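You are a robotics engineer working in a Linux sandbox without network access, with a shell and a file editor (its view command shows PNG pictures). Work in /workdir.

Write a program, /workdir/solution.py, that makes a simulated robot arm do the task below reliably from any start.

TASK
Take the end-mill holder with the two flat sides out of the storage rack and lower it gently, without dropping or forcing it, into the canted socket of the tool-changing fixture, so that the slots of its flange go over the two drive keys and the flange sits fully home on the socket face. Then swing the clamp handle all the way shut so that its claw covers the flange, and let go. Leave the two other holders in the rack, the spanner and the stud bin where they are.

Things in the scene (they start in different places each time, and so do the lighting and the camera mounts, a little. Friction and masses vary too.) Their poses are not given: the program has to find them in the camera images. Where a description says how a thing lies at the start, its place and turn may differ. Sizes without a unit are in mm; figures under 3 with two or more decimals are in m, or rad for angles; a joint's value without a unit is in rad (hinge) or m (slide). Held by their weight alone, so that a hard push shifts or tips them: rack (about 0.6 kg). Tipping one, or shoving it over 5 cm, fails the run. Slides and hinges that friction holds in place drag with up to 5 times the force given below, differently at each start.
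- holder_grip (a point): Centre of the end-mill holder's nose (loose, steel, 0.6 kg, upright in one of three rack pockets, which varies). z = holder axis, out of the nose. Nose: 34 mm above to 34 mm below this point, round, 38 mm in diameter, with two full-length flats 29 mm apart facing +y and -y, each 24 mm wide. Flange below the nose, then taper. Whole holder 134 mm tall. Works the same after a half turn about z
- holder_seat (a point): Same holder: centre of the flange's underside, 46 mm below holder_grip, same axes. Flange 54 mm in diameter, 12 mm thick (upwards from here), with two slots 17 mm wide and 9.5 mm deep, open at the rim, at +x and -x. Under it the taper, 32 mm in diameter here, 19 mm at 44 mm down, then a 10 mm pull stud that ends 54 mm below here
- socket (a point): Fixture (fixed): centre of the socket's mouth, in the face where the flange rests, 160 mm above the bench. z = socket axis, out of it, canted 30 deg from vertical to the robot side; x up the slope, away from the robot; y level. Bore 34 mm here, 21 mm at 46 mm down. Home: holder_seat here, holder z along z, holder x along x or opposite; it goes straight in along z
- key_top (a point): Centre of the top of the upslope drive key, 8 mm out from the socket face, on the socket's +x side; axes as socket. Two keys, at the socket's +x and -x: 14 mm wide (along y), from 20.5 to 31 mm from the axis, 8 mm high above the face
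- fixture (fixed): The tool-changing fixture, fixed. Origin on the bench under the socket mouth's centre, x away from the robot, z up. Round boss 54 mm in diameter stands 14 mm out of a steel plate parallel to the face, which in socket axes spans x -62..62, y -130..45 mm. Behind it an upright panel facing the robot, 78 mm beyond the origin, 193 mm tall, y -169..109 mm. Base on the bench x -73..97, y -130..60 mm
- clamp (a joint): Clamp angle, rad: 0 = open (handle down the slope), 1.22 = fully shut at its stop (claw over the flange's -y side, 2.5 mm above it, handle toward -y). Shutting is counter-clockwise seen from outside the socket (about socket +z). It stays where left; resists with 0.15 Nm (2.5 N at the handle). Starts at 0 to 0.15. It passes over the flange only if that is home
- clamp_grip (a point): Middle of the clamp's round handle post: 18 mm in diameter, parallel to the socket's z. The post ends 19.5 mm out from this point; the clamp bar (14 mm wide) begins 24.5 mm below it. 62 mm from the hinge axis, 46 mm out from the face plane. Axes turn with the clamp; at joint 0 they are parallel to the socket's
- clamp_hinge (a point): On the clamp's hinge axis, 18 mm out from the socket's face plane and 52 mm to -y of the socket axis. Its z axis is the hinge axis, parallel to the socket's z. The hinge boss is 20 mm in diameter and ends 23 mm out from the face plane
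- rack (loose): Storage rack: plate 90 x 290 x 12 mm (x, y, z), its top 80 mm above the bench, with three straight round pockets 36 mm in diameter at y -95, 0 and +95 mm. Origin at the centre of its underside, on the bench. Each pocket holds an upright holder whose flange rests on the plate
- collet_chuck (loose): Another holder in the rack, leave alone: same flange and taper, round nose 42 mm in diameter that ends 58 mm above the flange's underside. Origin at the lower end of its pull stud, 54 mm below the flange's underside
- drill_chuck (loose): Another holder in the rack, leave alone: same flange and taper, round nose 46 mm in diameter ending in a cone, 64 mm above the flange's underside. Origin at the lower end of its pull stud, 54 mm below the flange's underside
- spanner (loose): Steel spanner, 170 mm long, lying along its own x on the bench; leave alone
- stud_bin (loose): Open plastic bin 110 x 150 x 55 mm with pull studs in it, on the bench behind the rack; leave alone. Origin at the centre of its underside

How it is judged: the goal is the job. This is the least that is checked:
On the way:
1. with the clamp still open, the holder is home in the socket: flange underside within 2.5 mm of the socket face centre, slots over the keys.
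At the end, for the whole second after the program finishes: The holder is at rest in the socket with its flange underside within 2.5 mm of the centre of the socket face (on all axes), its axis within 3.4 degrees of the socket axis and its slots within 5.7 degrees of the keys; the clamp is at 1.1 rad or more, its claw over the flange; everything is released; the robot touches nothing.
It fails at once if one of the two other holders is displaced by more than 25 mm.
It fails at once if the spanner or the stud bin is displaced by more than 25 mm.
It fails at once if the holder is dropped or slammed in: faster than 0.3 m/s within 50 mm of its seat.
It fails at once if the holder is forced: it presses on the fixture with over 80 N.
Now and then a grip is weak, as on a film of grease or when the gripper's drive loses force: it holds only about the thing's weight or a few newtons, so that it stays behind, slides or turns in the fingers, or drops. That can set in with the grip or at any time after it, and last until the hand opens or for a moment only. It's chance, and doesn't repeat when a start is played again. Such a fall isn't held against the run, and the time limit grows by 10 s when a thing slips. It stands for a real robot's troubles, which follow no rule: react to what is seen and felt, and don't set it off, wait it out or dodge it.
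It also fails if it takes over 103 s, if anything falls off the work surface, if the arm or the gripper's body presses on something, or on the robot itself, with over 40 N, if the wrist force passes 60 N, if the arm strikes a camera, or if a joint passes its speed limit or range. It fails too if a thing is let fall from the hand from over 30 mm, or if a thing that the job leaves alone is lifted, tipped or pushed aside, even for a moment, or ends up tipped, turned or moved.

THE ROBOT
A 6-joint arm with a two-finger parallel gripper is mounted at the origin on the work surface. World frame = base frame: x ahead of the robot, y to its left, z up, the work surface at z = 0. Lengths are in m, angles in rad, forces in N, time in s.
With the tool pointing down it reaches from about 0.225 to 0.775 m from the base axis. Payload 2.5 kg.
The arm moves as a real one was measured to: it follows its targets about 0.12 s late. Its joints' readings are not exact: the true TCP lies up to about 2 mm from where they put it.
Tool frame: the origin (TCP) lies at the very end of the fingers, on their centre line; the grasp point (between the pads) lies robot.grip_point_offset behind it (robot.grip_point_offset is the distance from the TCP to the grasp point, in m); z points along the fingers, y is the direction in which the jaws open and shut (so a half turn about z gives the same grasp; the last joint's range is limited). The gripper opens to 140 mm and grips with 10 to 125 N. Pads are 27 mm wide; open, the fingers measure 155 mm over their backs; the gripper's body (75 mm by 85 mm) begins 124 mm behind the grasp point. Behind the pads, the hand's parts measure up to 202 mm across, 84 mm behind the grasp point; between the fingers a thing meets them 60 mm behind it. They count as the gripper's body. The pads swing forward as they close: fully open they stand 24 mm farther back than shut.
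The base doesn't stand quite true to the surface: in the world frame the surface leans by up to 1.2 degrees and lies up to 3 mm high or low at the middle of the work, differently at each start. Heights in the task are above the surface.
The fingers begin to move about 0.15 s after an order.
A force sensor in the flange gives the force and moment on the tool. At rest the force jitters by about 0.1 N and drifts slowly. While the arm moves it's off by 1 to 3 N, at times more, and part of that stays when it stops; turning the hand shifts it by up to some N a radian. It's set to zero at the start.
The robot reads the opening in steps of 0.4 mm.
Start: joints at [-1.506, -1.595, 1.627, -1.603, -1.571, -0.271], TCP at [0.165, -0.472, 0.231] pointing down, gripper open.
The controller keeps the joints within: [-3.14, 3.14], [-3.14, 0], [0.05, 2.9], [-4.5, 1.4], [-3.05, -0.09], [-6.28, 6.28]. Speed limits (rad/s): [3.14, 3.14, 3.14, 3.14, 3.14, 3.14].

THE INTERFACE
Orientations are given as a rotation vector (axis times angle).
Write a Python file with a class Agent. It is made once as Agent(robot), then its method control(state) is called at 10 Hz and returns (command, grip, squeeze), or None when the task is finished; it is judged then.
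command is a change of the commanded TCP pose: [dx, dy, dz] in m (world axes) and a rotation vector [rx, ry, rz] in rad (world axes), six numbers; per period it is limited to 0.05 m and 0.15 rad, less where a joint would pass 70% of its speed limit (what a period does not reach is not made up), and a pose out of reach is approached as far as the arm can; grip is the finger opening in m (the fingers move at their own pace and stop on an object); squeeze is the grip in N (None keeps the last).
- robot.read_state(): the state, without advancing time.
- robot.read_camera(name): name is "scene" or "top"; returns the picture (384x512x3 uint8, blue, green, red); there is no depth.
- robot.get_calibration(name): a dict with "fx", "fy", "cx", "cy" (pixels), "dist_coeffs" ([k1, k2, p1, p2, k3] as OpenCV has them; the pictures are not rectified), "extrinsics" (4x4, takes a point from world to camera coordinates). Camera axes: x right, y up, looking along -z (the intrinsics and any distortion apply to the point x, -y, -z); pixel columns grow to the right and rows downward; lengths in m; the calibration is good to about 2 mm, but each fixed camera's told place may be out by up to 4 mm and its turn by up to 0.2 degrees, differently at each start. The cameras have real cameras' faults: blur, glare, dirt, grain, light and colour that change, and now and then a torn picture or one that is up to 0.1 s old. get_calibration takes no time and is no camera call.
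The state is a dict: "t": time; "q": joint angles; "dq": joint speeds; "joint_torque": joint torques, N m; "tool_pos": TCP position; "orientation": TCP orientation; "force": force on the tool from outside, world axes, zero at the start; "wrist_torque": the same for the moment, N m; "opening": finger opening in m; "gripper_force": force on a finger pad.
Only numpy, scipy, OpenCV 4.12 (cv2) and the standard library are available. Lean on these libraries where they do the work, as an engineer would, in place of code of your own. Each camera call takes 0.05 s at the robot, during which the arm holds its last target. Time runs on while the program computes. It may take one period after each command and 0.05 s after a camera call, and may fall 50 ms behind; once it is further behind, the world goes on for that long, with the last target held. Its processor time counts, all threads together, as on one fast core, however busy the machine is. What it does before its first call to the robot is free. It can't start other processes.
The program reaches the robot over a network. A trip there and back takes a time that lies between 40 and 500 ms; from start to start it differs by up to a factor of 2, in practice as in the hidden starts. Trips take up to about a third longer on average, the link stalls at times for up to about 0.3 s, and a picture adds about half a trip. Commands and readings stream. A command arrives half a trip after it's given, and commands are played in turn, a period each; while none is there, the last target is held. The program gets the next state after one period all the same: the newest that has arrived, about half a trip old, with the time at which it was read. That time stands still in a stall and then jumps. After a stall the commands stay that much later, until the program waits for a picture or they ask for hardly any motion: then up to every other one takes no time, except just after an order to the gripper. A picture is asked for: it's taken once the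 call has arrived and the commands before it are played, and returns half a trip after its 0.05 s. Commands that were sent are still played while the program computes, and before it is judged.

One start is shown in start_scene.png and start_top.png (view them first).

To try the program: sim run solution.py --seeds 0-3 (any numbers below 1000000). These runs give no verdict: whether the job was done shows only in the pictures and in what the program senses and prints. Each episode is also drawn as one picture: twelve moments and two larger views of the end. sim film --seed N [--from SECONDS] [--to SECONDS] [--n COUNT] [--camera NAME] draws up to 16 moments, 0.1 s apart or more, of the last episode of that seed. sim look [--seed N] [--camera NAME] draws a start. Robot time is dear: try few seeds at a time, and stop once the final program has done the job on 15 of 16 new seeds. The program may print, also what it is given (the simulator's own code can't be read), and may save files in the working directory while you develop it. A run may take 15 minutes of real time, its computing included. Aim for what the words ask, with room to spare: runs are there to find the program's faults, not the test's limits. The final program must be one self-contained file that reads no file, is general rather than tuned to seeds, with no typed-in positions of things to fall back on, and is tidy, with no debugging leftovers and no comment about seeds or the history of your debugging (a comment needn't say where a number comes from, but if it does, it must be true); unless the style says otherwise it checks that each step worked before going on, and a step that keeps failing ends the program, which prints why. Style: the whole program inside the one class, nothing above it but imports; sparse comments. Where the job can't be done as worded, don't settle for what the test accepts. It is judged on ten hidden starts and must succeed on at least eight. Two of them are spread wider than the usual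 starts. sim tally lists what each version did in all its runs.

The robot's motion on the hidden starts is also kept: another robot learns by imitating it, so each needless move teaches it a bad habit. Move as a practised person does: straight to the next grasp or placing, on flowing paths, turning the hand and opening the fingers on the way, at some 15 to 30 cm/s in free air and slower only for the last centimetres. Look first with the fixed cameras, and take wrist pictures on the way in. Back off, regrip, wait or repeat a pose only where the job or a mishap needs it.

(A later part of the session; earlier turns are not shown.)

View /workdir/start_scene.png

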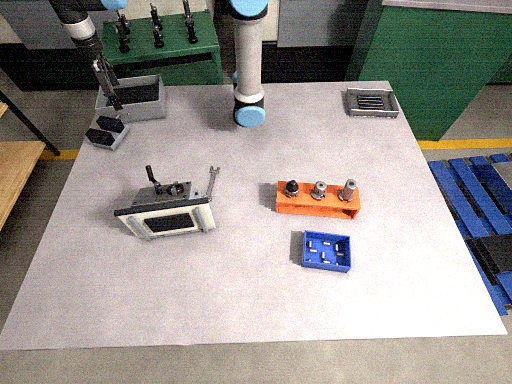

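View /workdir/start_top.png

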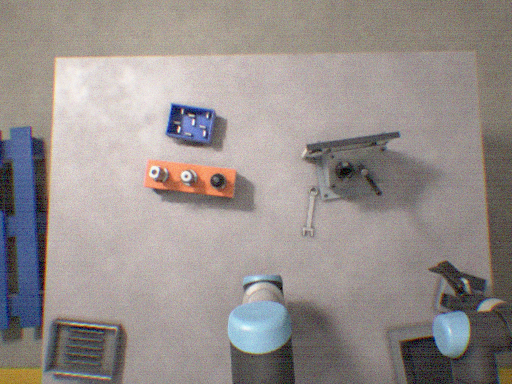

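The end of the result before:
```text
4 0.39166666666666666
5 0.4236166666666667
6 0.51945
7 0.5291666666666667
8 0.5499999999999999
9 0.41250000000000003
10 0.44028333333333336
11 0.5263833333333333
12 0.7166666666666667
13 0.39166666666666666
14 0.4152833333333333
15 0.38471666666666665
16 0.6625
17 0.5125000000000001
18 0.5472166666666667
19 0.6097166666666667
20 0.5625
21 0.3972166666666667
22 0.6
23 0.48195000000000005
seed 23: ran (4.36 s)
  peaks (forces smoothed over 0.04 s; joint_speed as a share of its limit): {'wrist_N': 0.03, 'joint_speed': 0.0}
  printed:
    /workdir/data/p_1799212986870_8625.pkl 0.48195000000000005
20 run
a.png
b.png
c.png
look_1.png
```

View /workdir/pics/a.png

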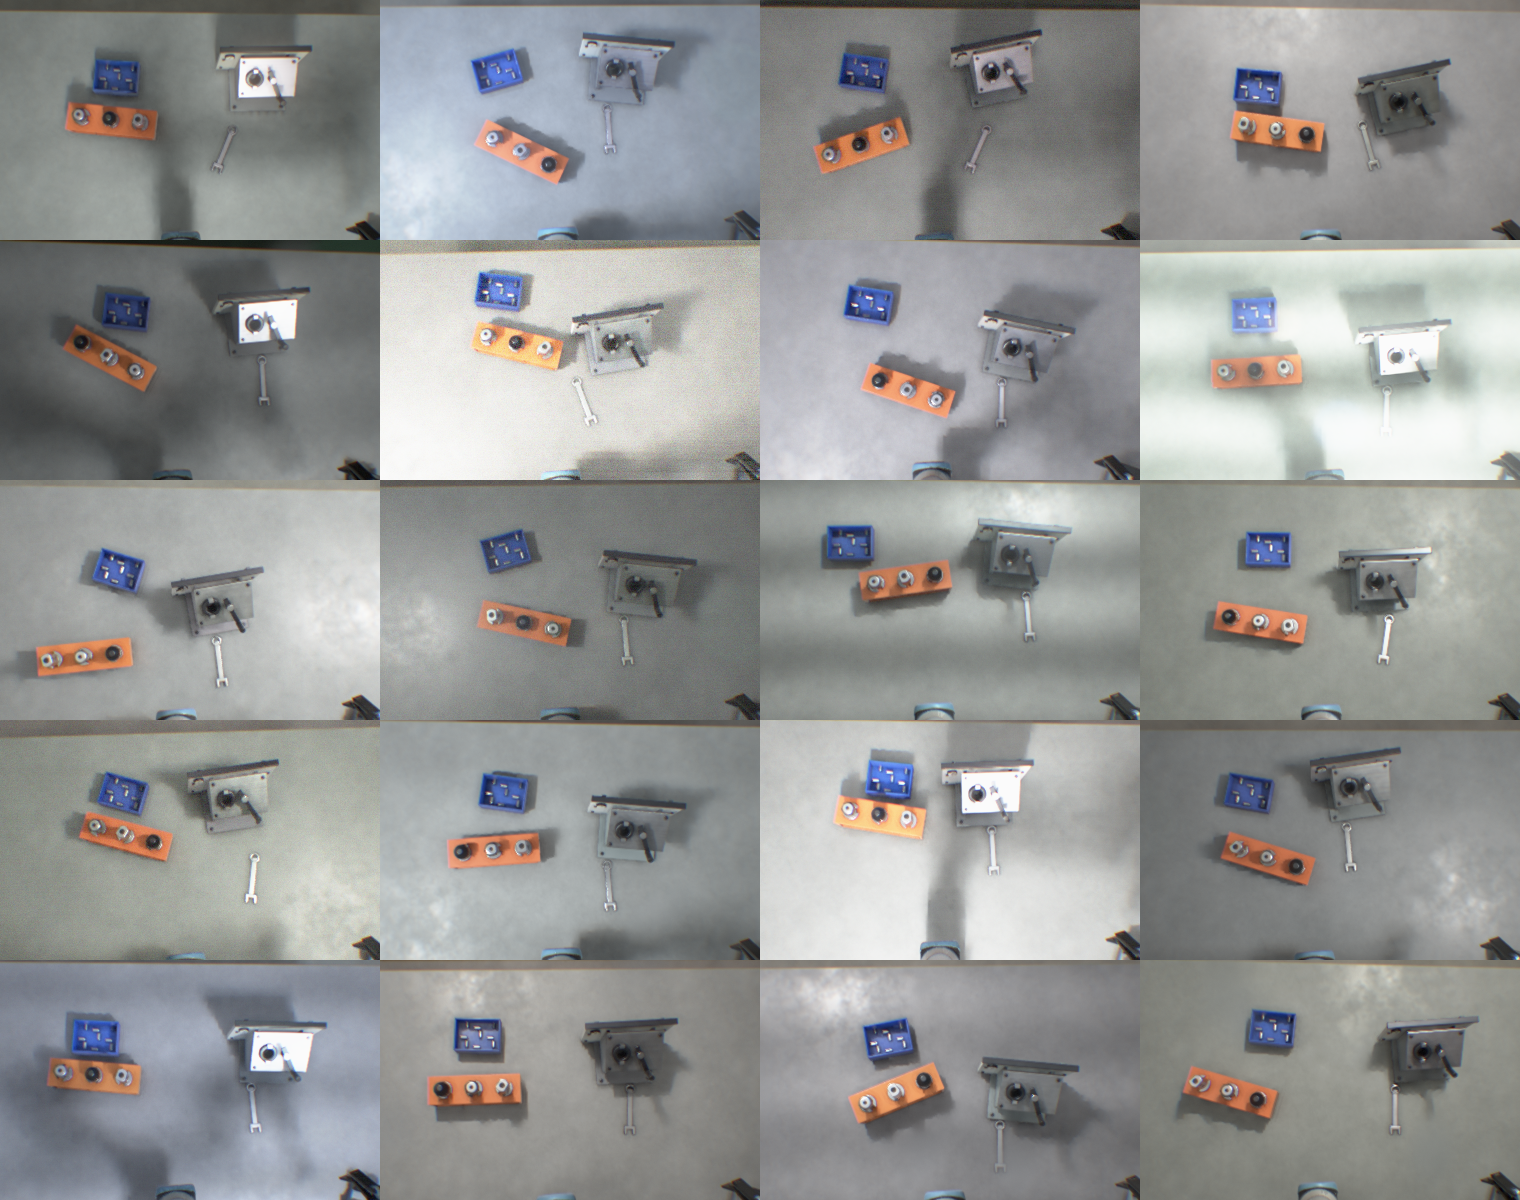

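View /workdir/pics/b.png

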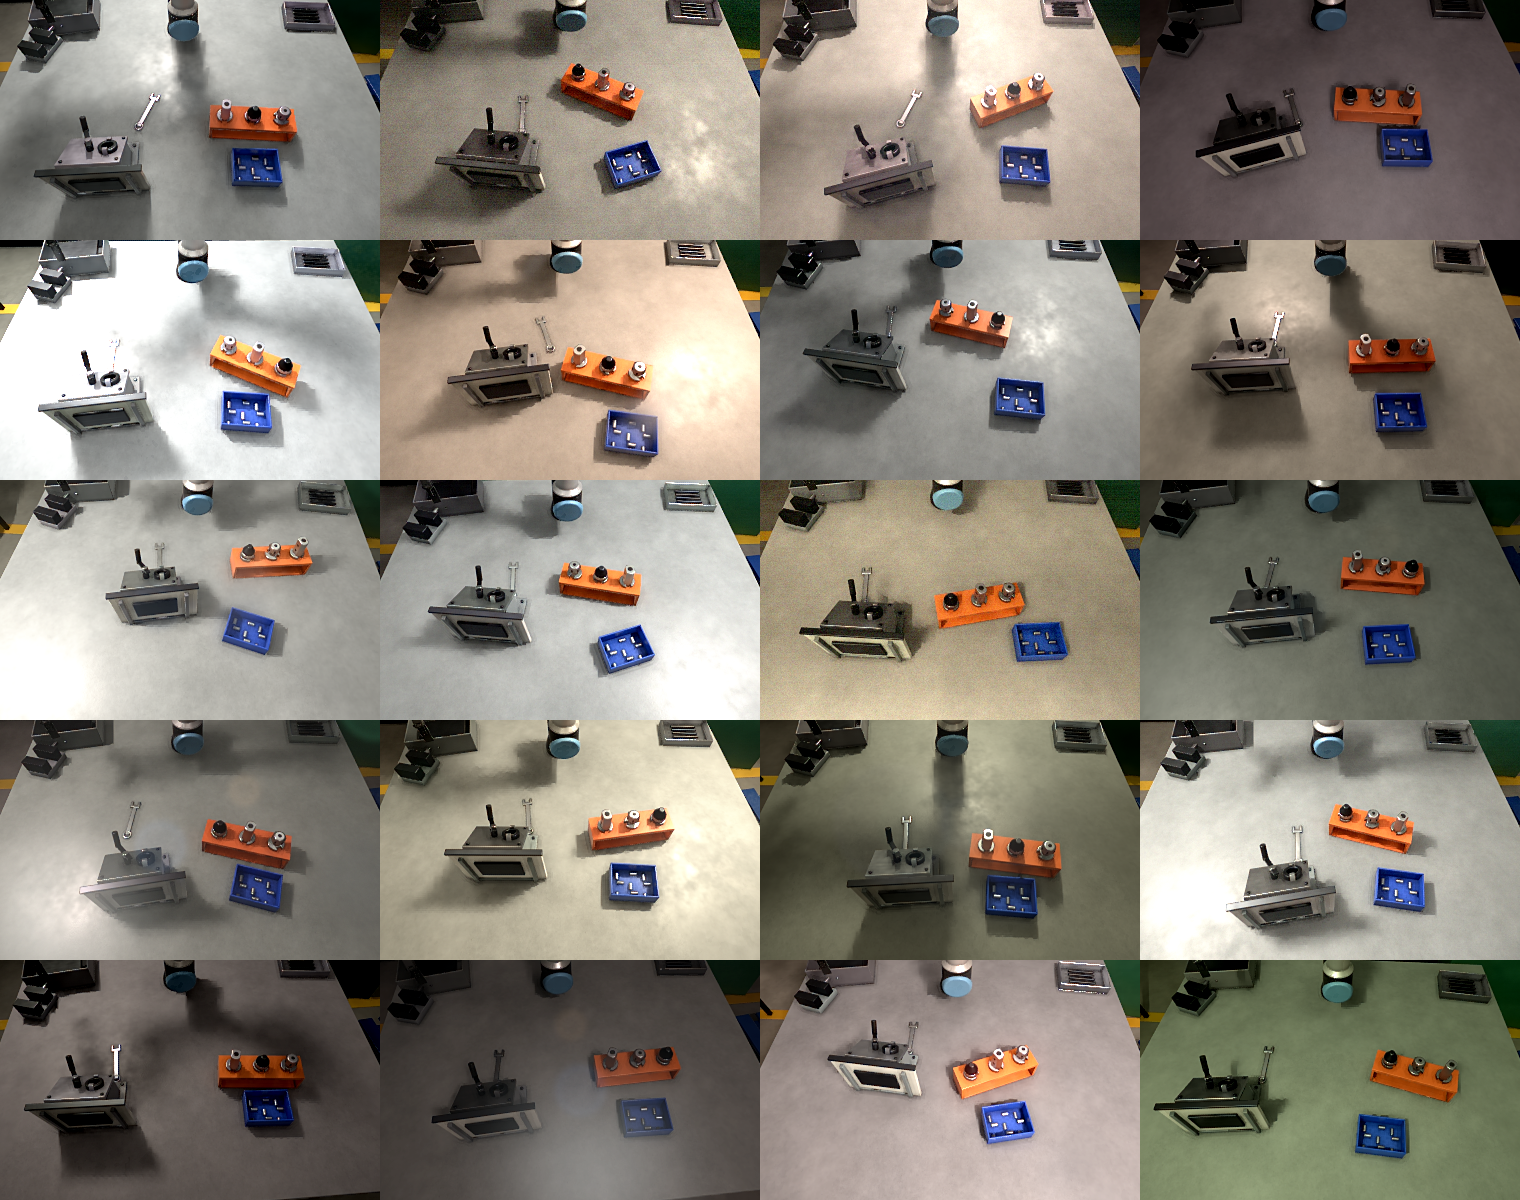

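```bash
cd /workdir; cat > tl.py <<'E'
import pickle,cv2,numpy as np
from scipy.spatial.transform import Rotation as Ro
def load(i):
    d=pickle.load(open('data/s%d.pkl'%i,'rb'))
    return d['cal'],{n:np.mean(np.float32(d['im'][n][:3]),0) for n in d['im']},d
def proj(c,P):
    E=c['extrinsics'];q=P@E[:3,:3].T+E[:3,3]
    x=q[...,0]/-q[...,2];y=q[...,1]/q[...,2];k=1+c['dist_coeffs'][0]*(x*x+y*y)
    return np.stack([c['fx']*x*k+c['cx'],c['fy']*y*k+c['cy']],-1)
def back(c,uv,z):
    E=c['extrinsics'];R=E[:3,:3];o=-R.T@E[:3,3]
    d=R.T@np.array([(uv[0]-c['cx'])/c['fx'],-(uv[1]-c['cy'])/c['fy'],-1])
    return o+d*(z-o[2])/d[2]
def crop(im,uv,h,s,norm=True):
    u,v=np.round(uv).astype(int);a=im[v-h:v+h,u-h:u+h]
    if norm: a=(np.clip((a-a.min())/(np.percentile(a,99.5)-a.min()),0,1))**.75*255
    return cv2.resize(np.float32(a),None,fx=s,fy=s,interpolation=cv2.INTER_CUBIC).clip(0,255).astype(np.uint8)
E
python3 - <<'E'
from tl import *
R=[]
for i,uv in((0,(292,148)),(3,(337,152)),(13,(333,157))):
    cal,im,d=load(i)
    P=back(cal['top'],uv,.16);print(P,[ -cal[n]['extrinsics'][:3,:3].T@cal[n]['extrinsics'][:3,3] for n in cal])
    R.append(np.vstack([crop(im[n],proj(cal[n],P+[0.01,-.03,-.02]),58,6) for n in('top','scene')]))
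cv2.imwrite('pics/a.png',np.hstack(R))
for i in range(24):
    cal,im,d=load(i)
    print(i,[ (np.round([x.mean() for x in d['im'][n][:3]],1).tolist(),np.round(np.std(np.float32(d['im'][n][0])-d['im'][n][1]),1),np.round(np.std(np.float32(d['im'][n][2])-d['im'][n][1]),1)) for n in im])
E
```

View /workdir/pics/a.png

```text
[ 0.59172161 -0.0999721   0.16      ] [array([0.97034371, 0.01819129, 0.89030651]), array([0.37111562, 0.0075645 , 1.31662558])]
[ 0.56473309 -0.20870145  0.16      ] [array([0.97108042, 0.01169023, 0.88358652]), array([0.35199496, 0.02532193, 1.3358371 ])]
[ 0.56444397 -0.21166032  0.16      ] [array([1.00621978, 0.02136603, 0.87183695]), array([0.40527798, 0.02146322, 1.34283293])]
0 [([115.6, 115.2, 115.0], np.float32(14.9), np.float32(20.6)), ([137.5, 137.5, 137.5], np.float32(1.1), np.float32(1.1))]
1 [([86.1, 86.4, 86.6], np.float32(5.1), np.float32(3.0)), ([132.5, 132.5, 132.5], np.float32(1.4), np.float32(1.4))]
2 [([103.8, 103.7, 103.8], np.float32(0.9), np.float32(3.3)), ([106.8, 106.6, 106.3], np.float32(9.9), np.float32(10.0))]
3 [([112.8, 113.1, 112.9], np.float32(5.5), np.float32(5.7)), ([128.2, 128.2, 128.3], np.float32(3.0), np.float32(3.0))]
4 [([90.6, 90.3, 90.7], np.float32(11.3), np.float32(11.3)), ([113.2, 112.4, 113.2], np.float32(7.6), np.float32(7.6))]
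5 [([89.0, 89.3, 89.0], np.float32(16.3), np.float32(16.5)), ([148.5, 148.5, 148.5], np.float32(1.1), np.float32(1.1))]
6 [([109.4, 109.5, 109.5], np.float32(8.9), np.float32(8.9)), ([110.3, 110.3, 110.5], np.float32(10.8), np.float32(11.3))]
7 [([52.0, 52.0, 52.0], np.float32(1.1), np.float32(0.8)), ([130.1, 130.1, 130.2], np.float32(1.2), np.float32(1.2))]
8 [([150.1, 150.1, 150.1], np.float32(0.6), np.float32(0.7)), ([84.1, 84.7, 84.0], np.float32(5.5), np.float32(6.7))]
9 [([113.3, 113.3, 113.3], np.float32(3.6), np.float32(3.6)), ([184.5, 184.4, 184.2], np.float32(17.1), np.float32(17.0))]
10 [([86.0, 86.0, 86.0], np.float32(2.5), np.float32(2.4)), ([145.1, 145.1, 145.1], np.float32(3.1), np.float32(3.1))]
11 [([69.3, 69.3, 69.3], np.float32(0.7), np.float32(0.7)), ([199.3, 199.8, 199.9], np.float32(19.3), np.float32(7.7))]
12 [([123.7, 123.7, 123.7], np.float32(1.1), np.float32(1.9)), ([144.5, 144.5, 144.5], np.float32(3.2), np.float32(3.2))]
13 [([119.7, 119.9, 119.8], np.float32(3.6), np.float32(3.5)), ([107.5, 107.5, 107.4], np.float32(9.2), np.float32(9.2))]
14 [([101.5, 103.8, 103.8], np.float32(30.8), np.float32(15.3)), ([122.9, 123.1, 123.4], np.float32(4.0), np.float32(4.0))]
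15 [([63.1, 63.2, 62.8], np.float32(2.7), np.float32(3.8)), ([127.1, 127.1, 127.0], np.float32(2.5), np.float32(2.5))]
16 [([87.1, 87.3, 87.1], np.float32(3.0), np.float32(2.2)), ([132.2, 132.3, 132.2], np.float32(9.9), np.float32(9.9))]
17 [([114.3, 114.1, 114.0], np.float32(4.6), np.float32(1.7)), ([134.0, 134.1, 133.4], np.float32(2.0), np.float32(7.1))]
18 [([60.7, 60.9, 61.0], np.float32(3.1), np.float32(3.1)), ([175.4, 175.4, 175.4], np.float32(2.8), np.float32(2.8))]
19 [([124.0, 124.0, 124.0], np.float32(4.8), np.float32(4.7)), ([106.5, 106.5, 106.5], np.float32(1.3), np.float32(1.3))]
20 [([44.6, 44.6, 44.5], np.float32(1.0), np.float32(1.0)), ([129.5, 129.8, 130.2], np.float32(38.8), np.float32(38.8))]
21 [([50.6, 50.6, 50.6], np.float32(0.7), np.float32(0.7)), ([114.5, 114.5, 114.5], np.float32(1.8), np.float32(1.5))]
22 [([120.8, 120.8, 120.8], np.float32(0.7), np.float32(0.7)), ([123.1, 121.8, 121.4], np.float32(27.1), np.float32(21.0))]
23 [([73.5, 73.4, 73.3], np.float32(1.5), np.float32(1.4)), ([114.5, 114.5, 114.5], np.float32(1.2), np.float32(1.2))]
```

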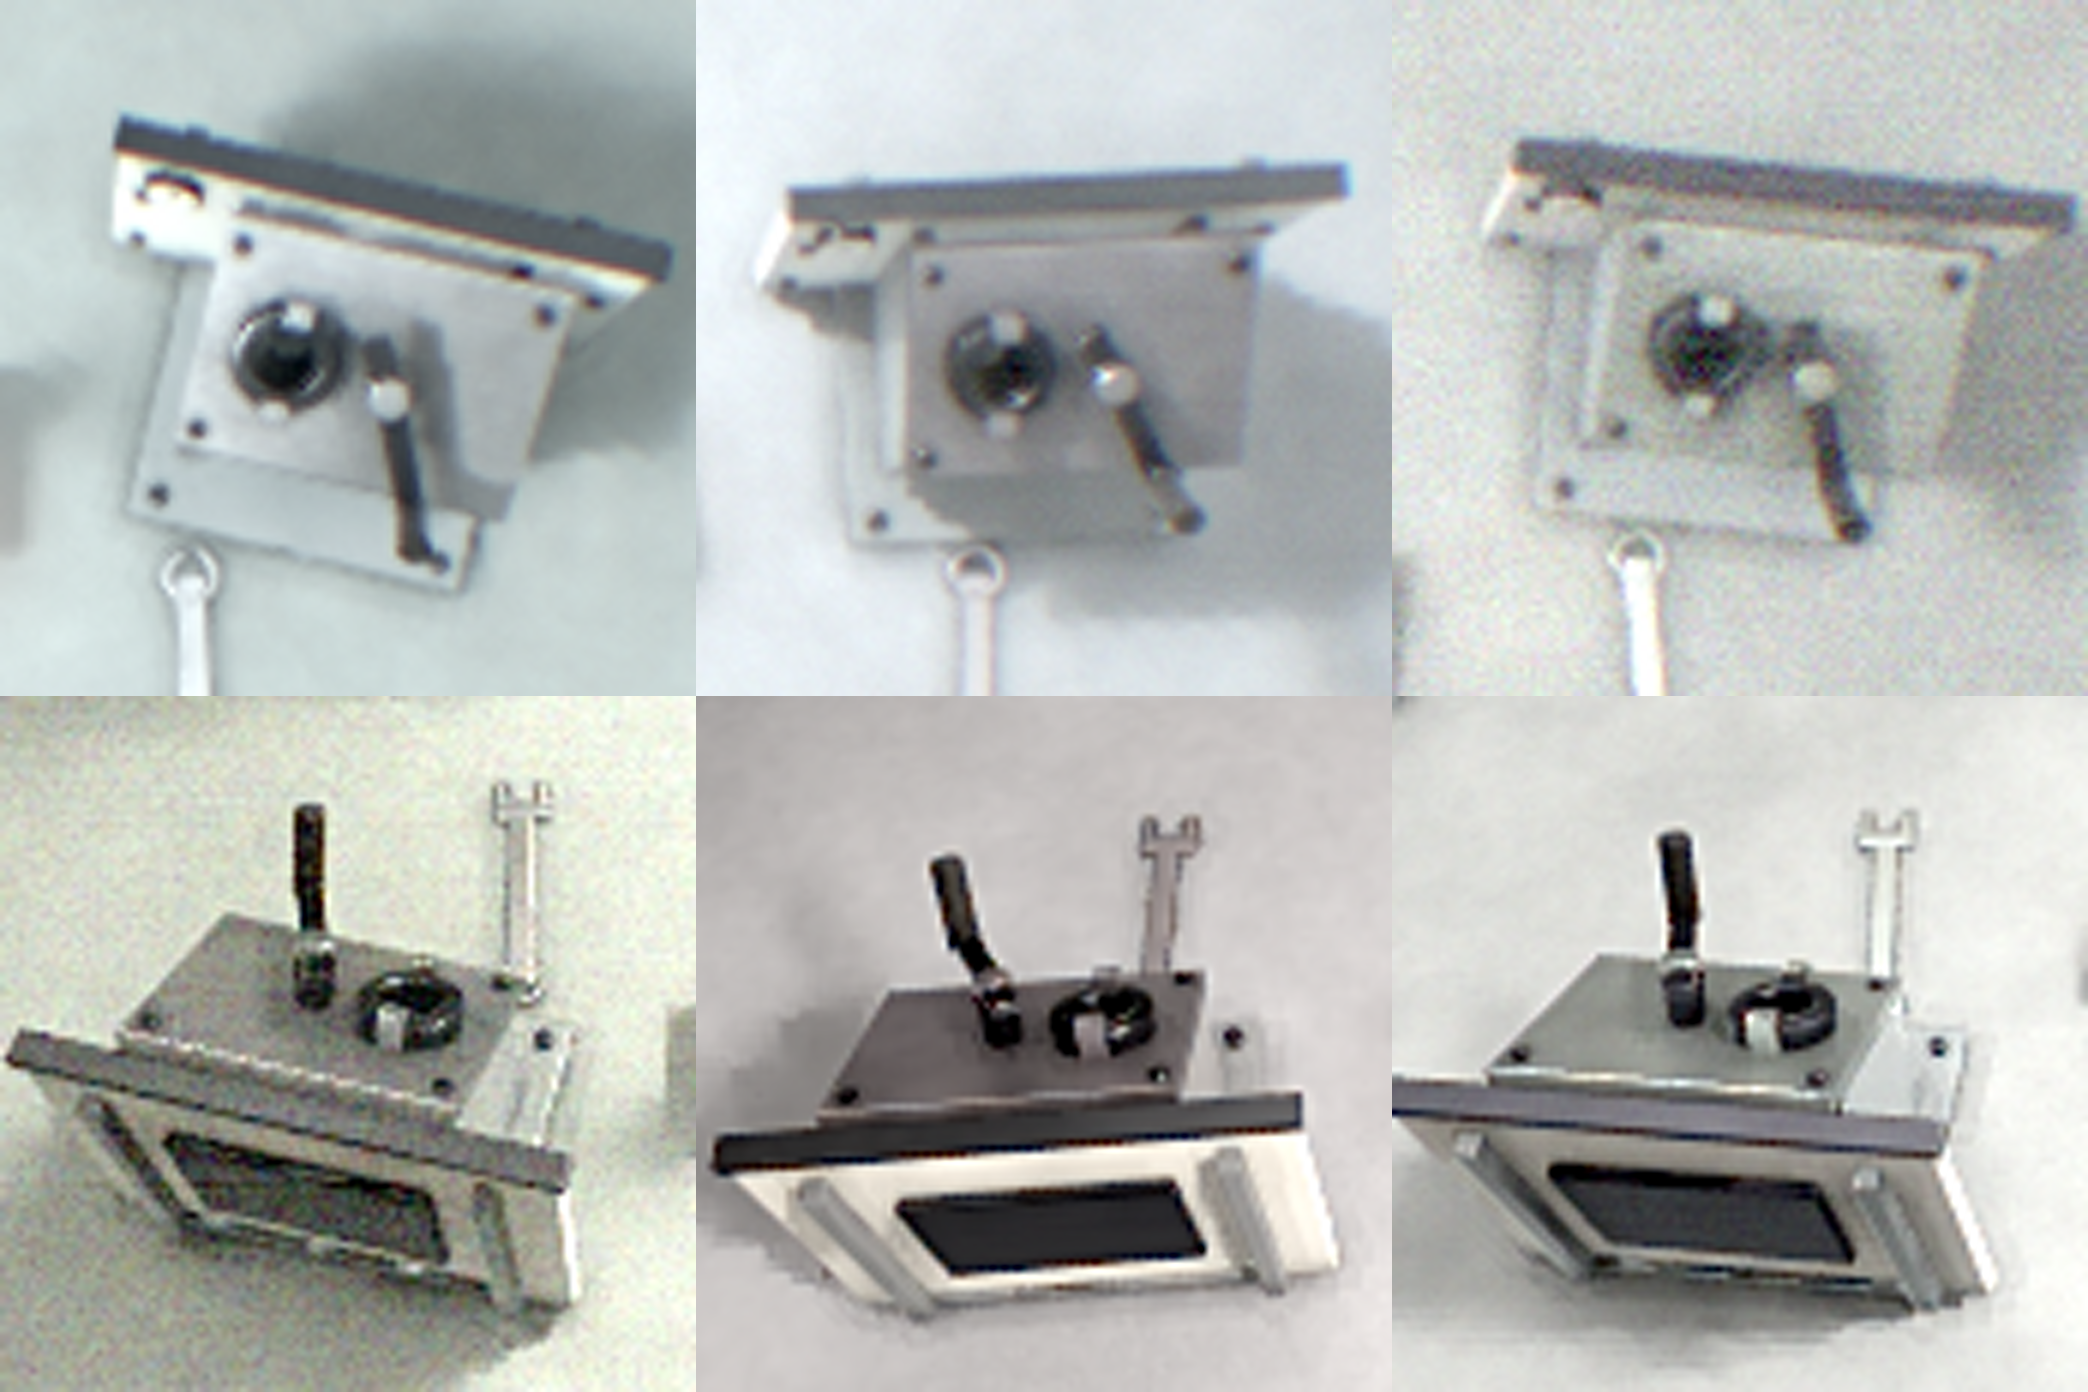

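```bash
cd /workdir; python3 - <<'E'
from tl import *
R=[]
for i,n in((20,'top'),(22,'top'),(14,'scene'),(11,'top'),(0,'scene')):
    cal,im,d=load(i)
    a=d['im'][n]
    R.append(np.hstack(a[:3]+[(128+np.float32(a[0])-a[1]).clip(0,255).astype(np.uint8)]))
cv2.imwrite('pics/a.png',np.vstack(R))
for i in range(24):
    cal,im,d=load(i)
    o=[]
    for n in im:
        g=[np.float32(x).mean(2) for x in d['im'][n]]
        o+=[np.round(cv2.phaseCorrelate(cv2.GaussianBlur(g[0],(0,0),1),cv2.GaussianBlur(x,(0,0),1))[0],2).tolist() for x in g[1:3]]
    print(i,o)
E
```

View /workdir/pics/a.png

```text
0 [[-0.02, -0.02], [-0.01, -0.02], [0.0, -0.0], [0.01, 0.0]]
1 [[-0.01, -0.0], [-0.01, -0.01], [-0.0, 0.0], [0.0, 0.0]]
2 [[0.0, 0.0], [0.0, 0.0], [-0.0, 0.01], [-0.01, -0.01]]
3 [[-0.0, 0.0], [0.0, 0.0], [-0.02, -0.0], [-0.01, 0.01]]
4 [[0.01, -0.0], [-0.0, -0.0], [-0.0, -0.0], [-0.01, -0.0]]
5 [[-0.02, 0.03], [-0.0, 0.02], [0.0, 0.0], [0.01, 0.0]]
6 [[-0.0, -0.02], [-0.01, -0.01], [0.0, -0.0], [-0.02, -0.01]]
7 [[0.0, -0.0], [0.0, -0.0], [-0.01, -0.01], [0.0, -0.0]]
8 [[0.0, -0.0], [0.0, 0.0], [-0.0, 0.01], [-0.01, 0.01]]
9 [[0.0, 0.0], [-0.01, 0.0], [0.01, -0.01], [0.0, -0.02]]
10 [[-0.01, 0.01], [-0.0, -0.0], [0.01, 0.01], [0.01, 0.0]]
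11 [[-0.0, 0.0], [-0.0, -0.0], [-0.02, -0.02], [-0.0, -0.03]]
12 [[-0.0, 0.0], [-0.0, -0.0], [-0.01, -0.01], [-0.01, -0.01]]
13 [[0.0, 0.01], [0.0, 0.01], [0.02, 0.01], [0.01, 0.02]]
14 [[-0.01, 0.0], [-0.02, 0.01], [0.01, 0.0], [0.01, 0.02]]
15 [[0.0, 0.0], [0.0, 0.0], [0.02, 0.01], [0.0, 0.01]]
16 [[-0.0, 0.0], [0.0, 0.01], [-0.0, 0.01], [0.01, 0.01]]
17 [[0.0, 0.0], [0.0, 0.0], [0.0, -0.01], [-0.0, -0.01]]
18 [[0.0, 0.0], [0.0, -0.0], [-0.0, -0.01], [0.01, 0.0]]
19 [[0.0, 0.0], [0.0, 0.0], [-0.0, -0.0], [-0.0, 0.0]]
20 [[-0.0, -0.01], [0.0, -0.01], [-0.03, 0.01], [0.01, 0.01]]
21 [[-0.0, -0.0], [0.0, 0.0], [-0.0, -0.0], [-0.0, -0.02]]
22 [[0.0, 0.0], [0.0, -0.0], [-0.01, 0.02], [0.01, 0.02]]
23 [[0.0, -0.0], [0.0, 0.0], [-0.0, -0.0], [0.0, 0.0]]
```

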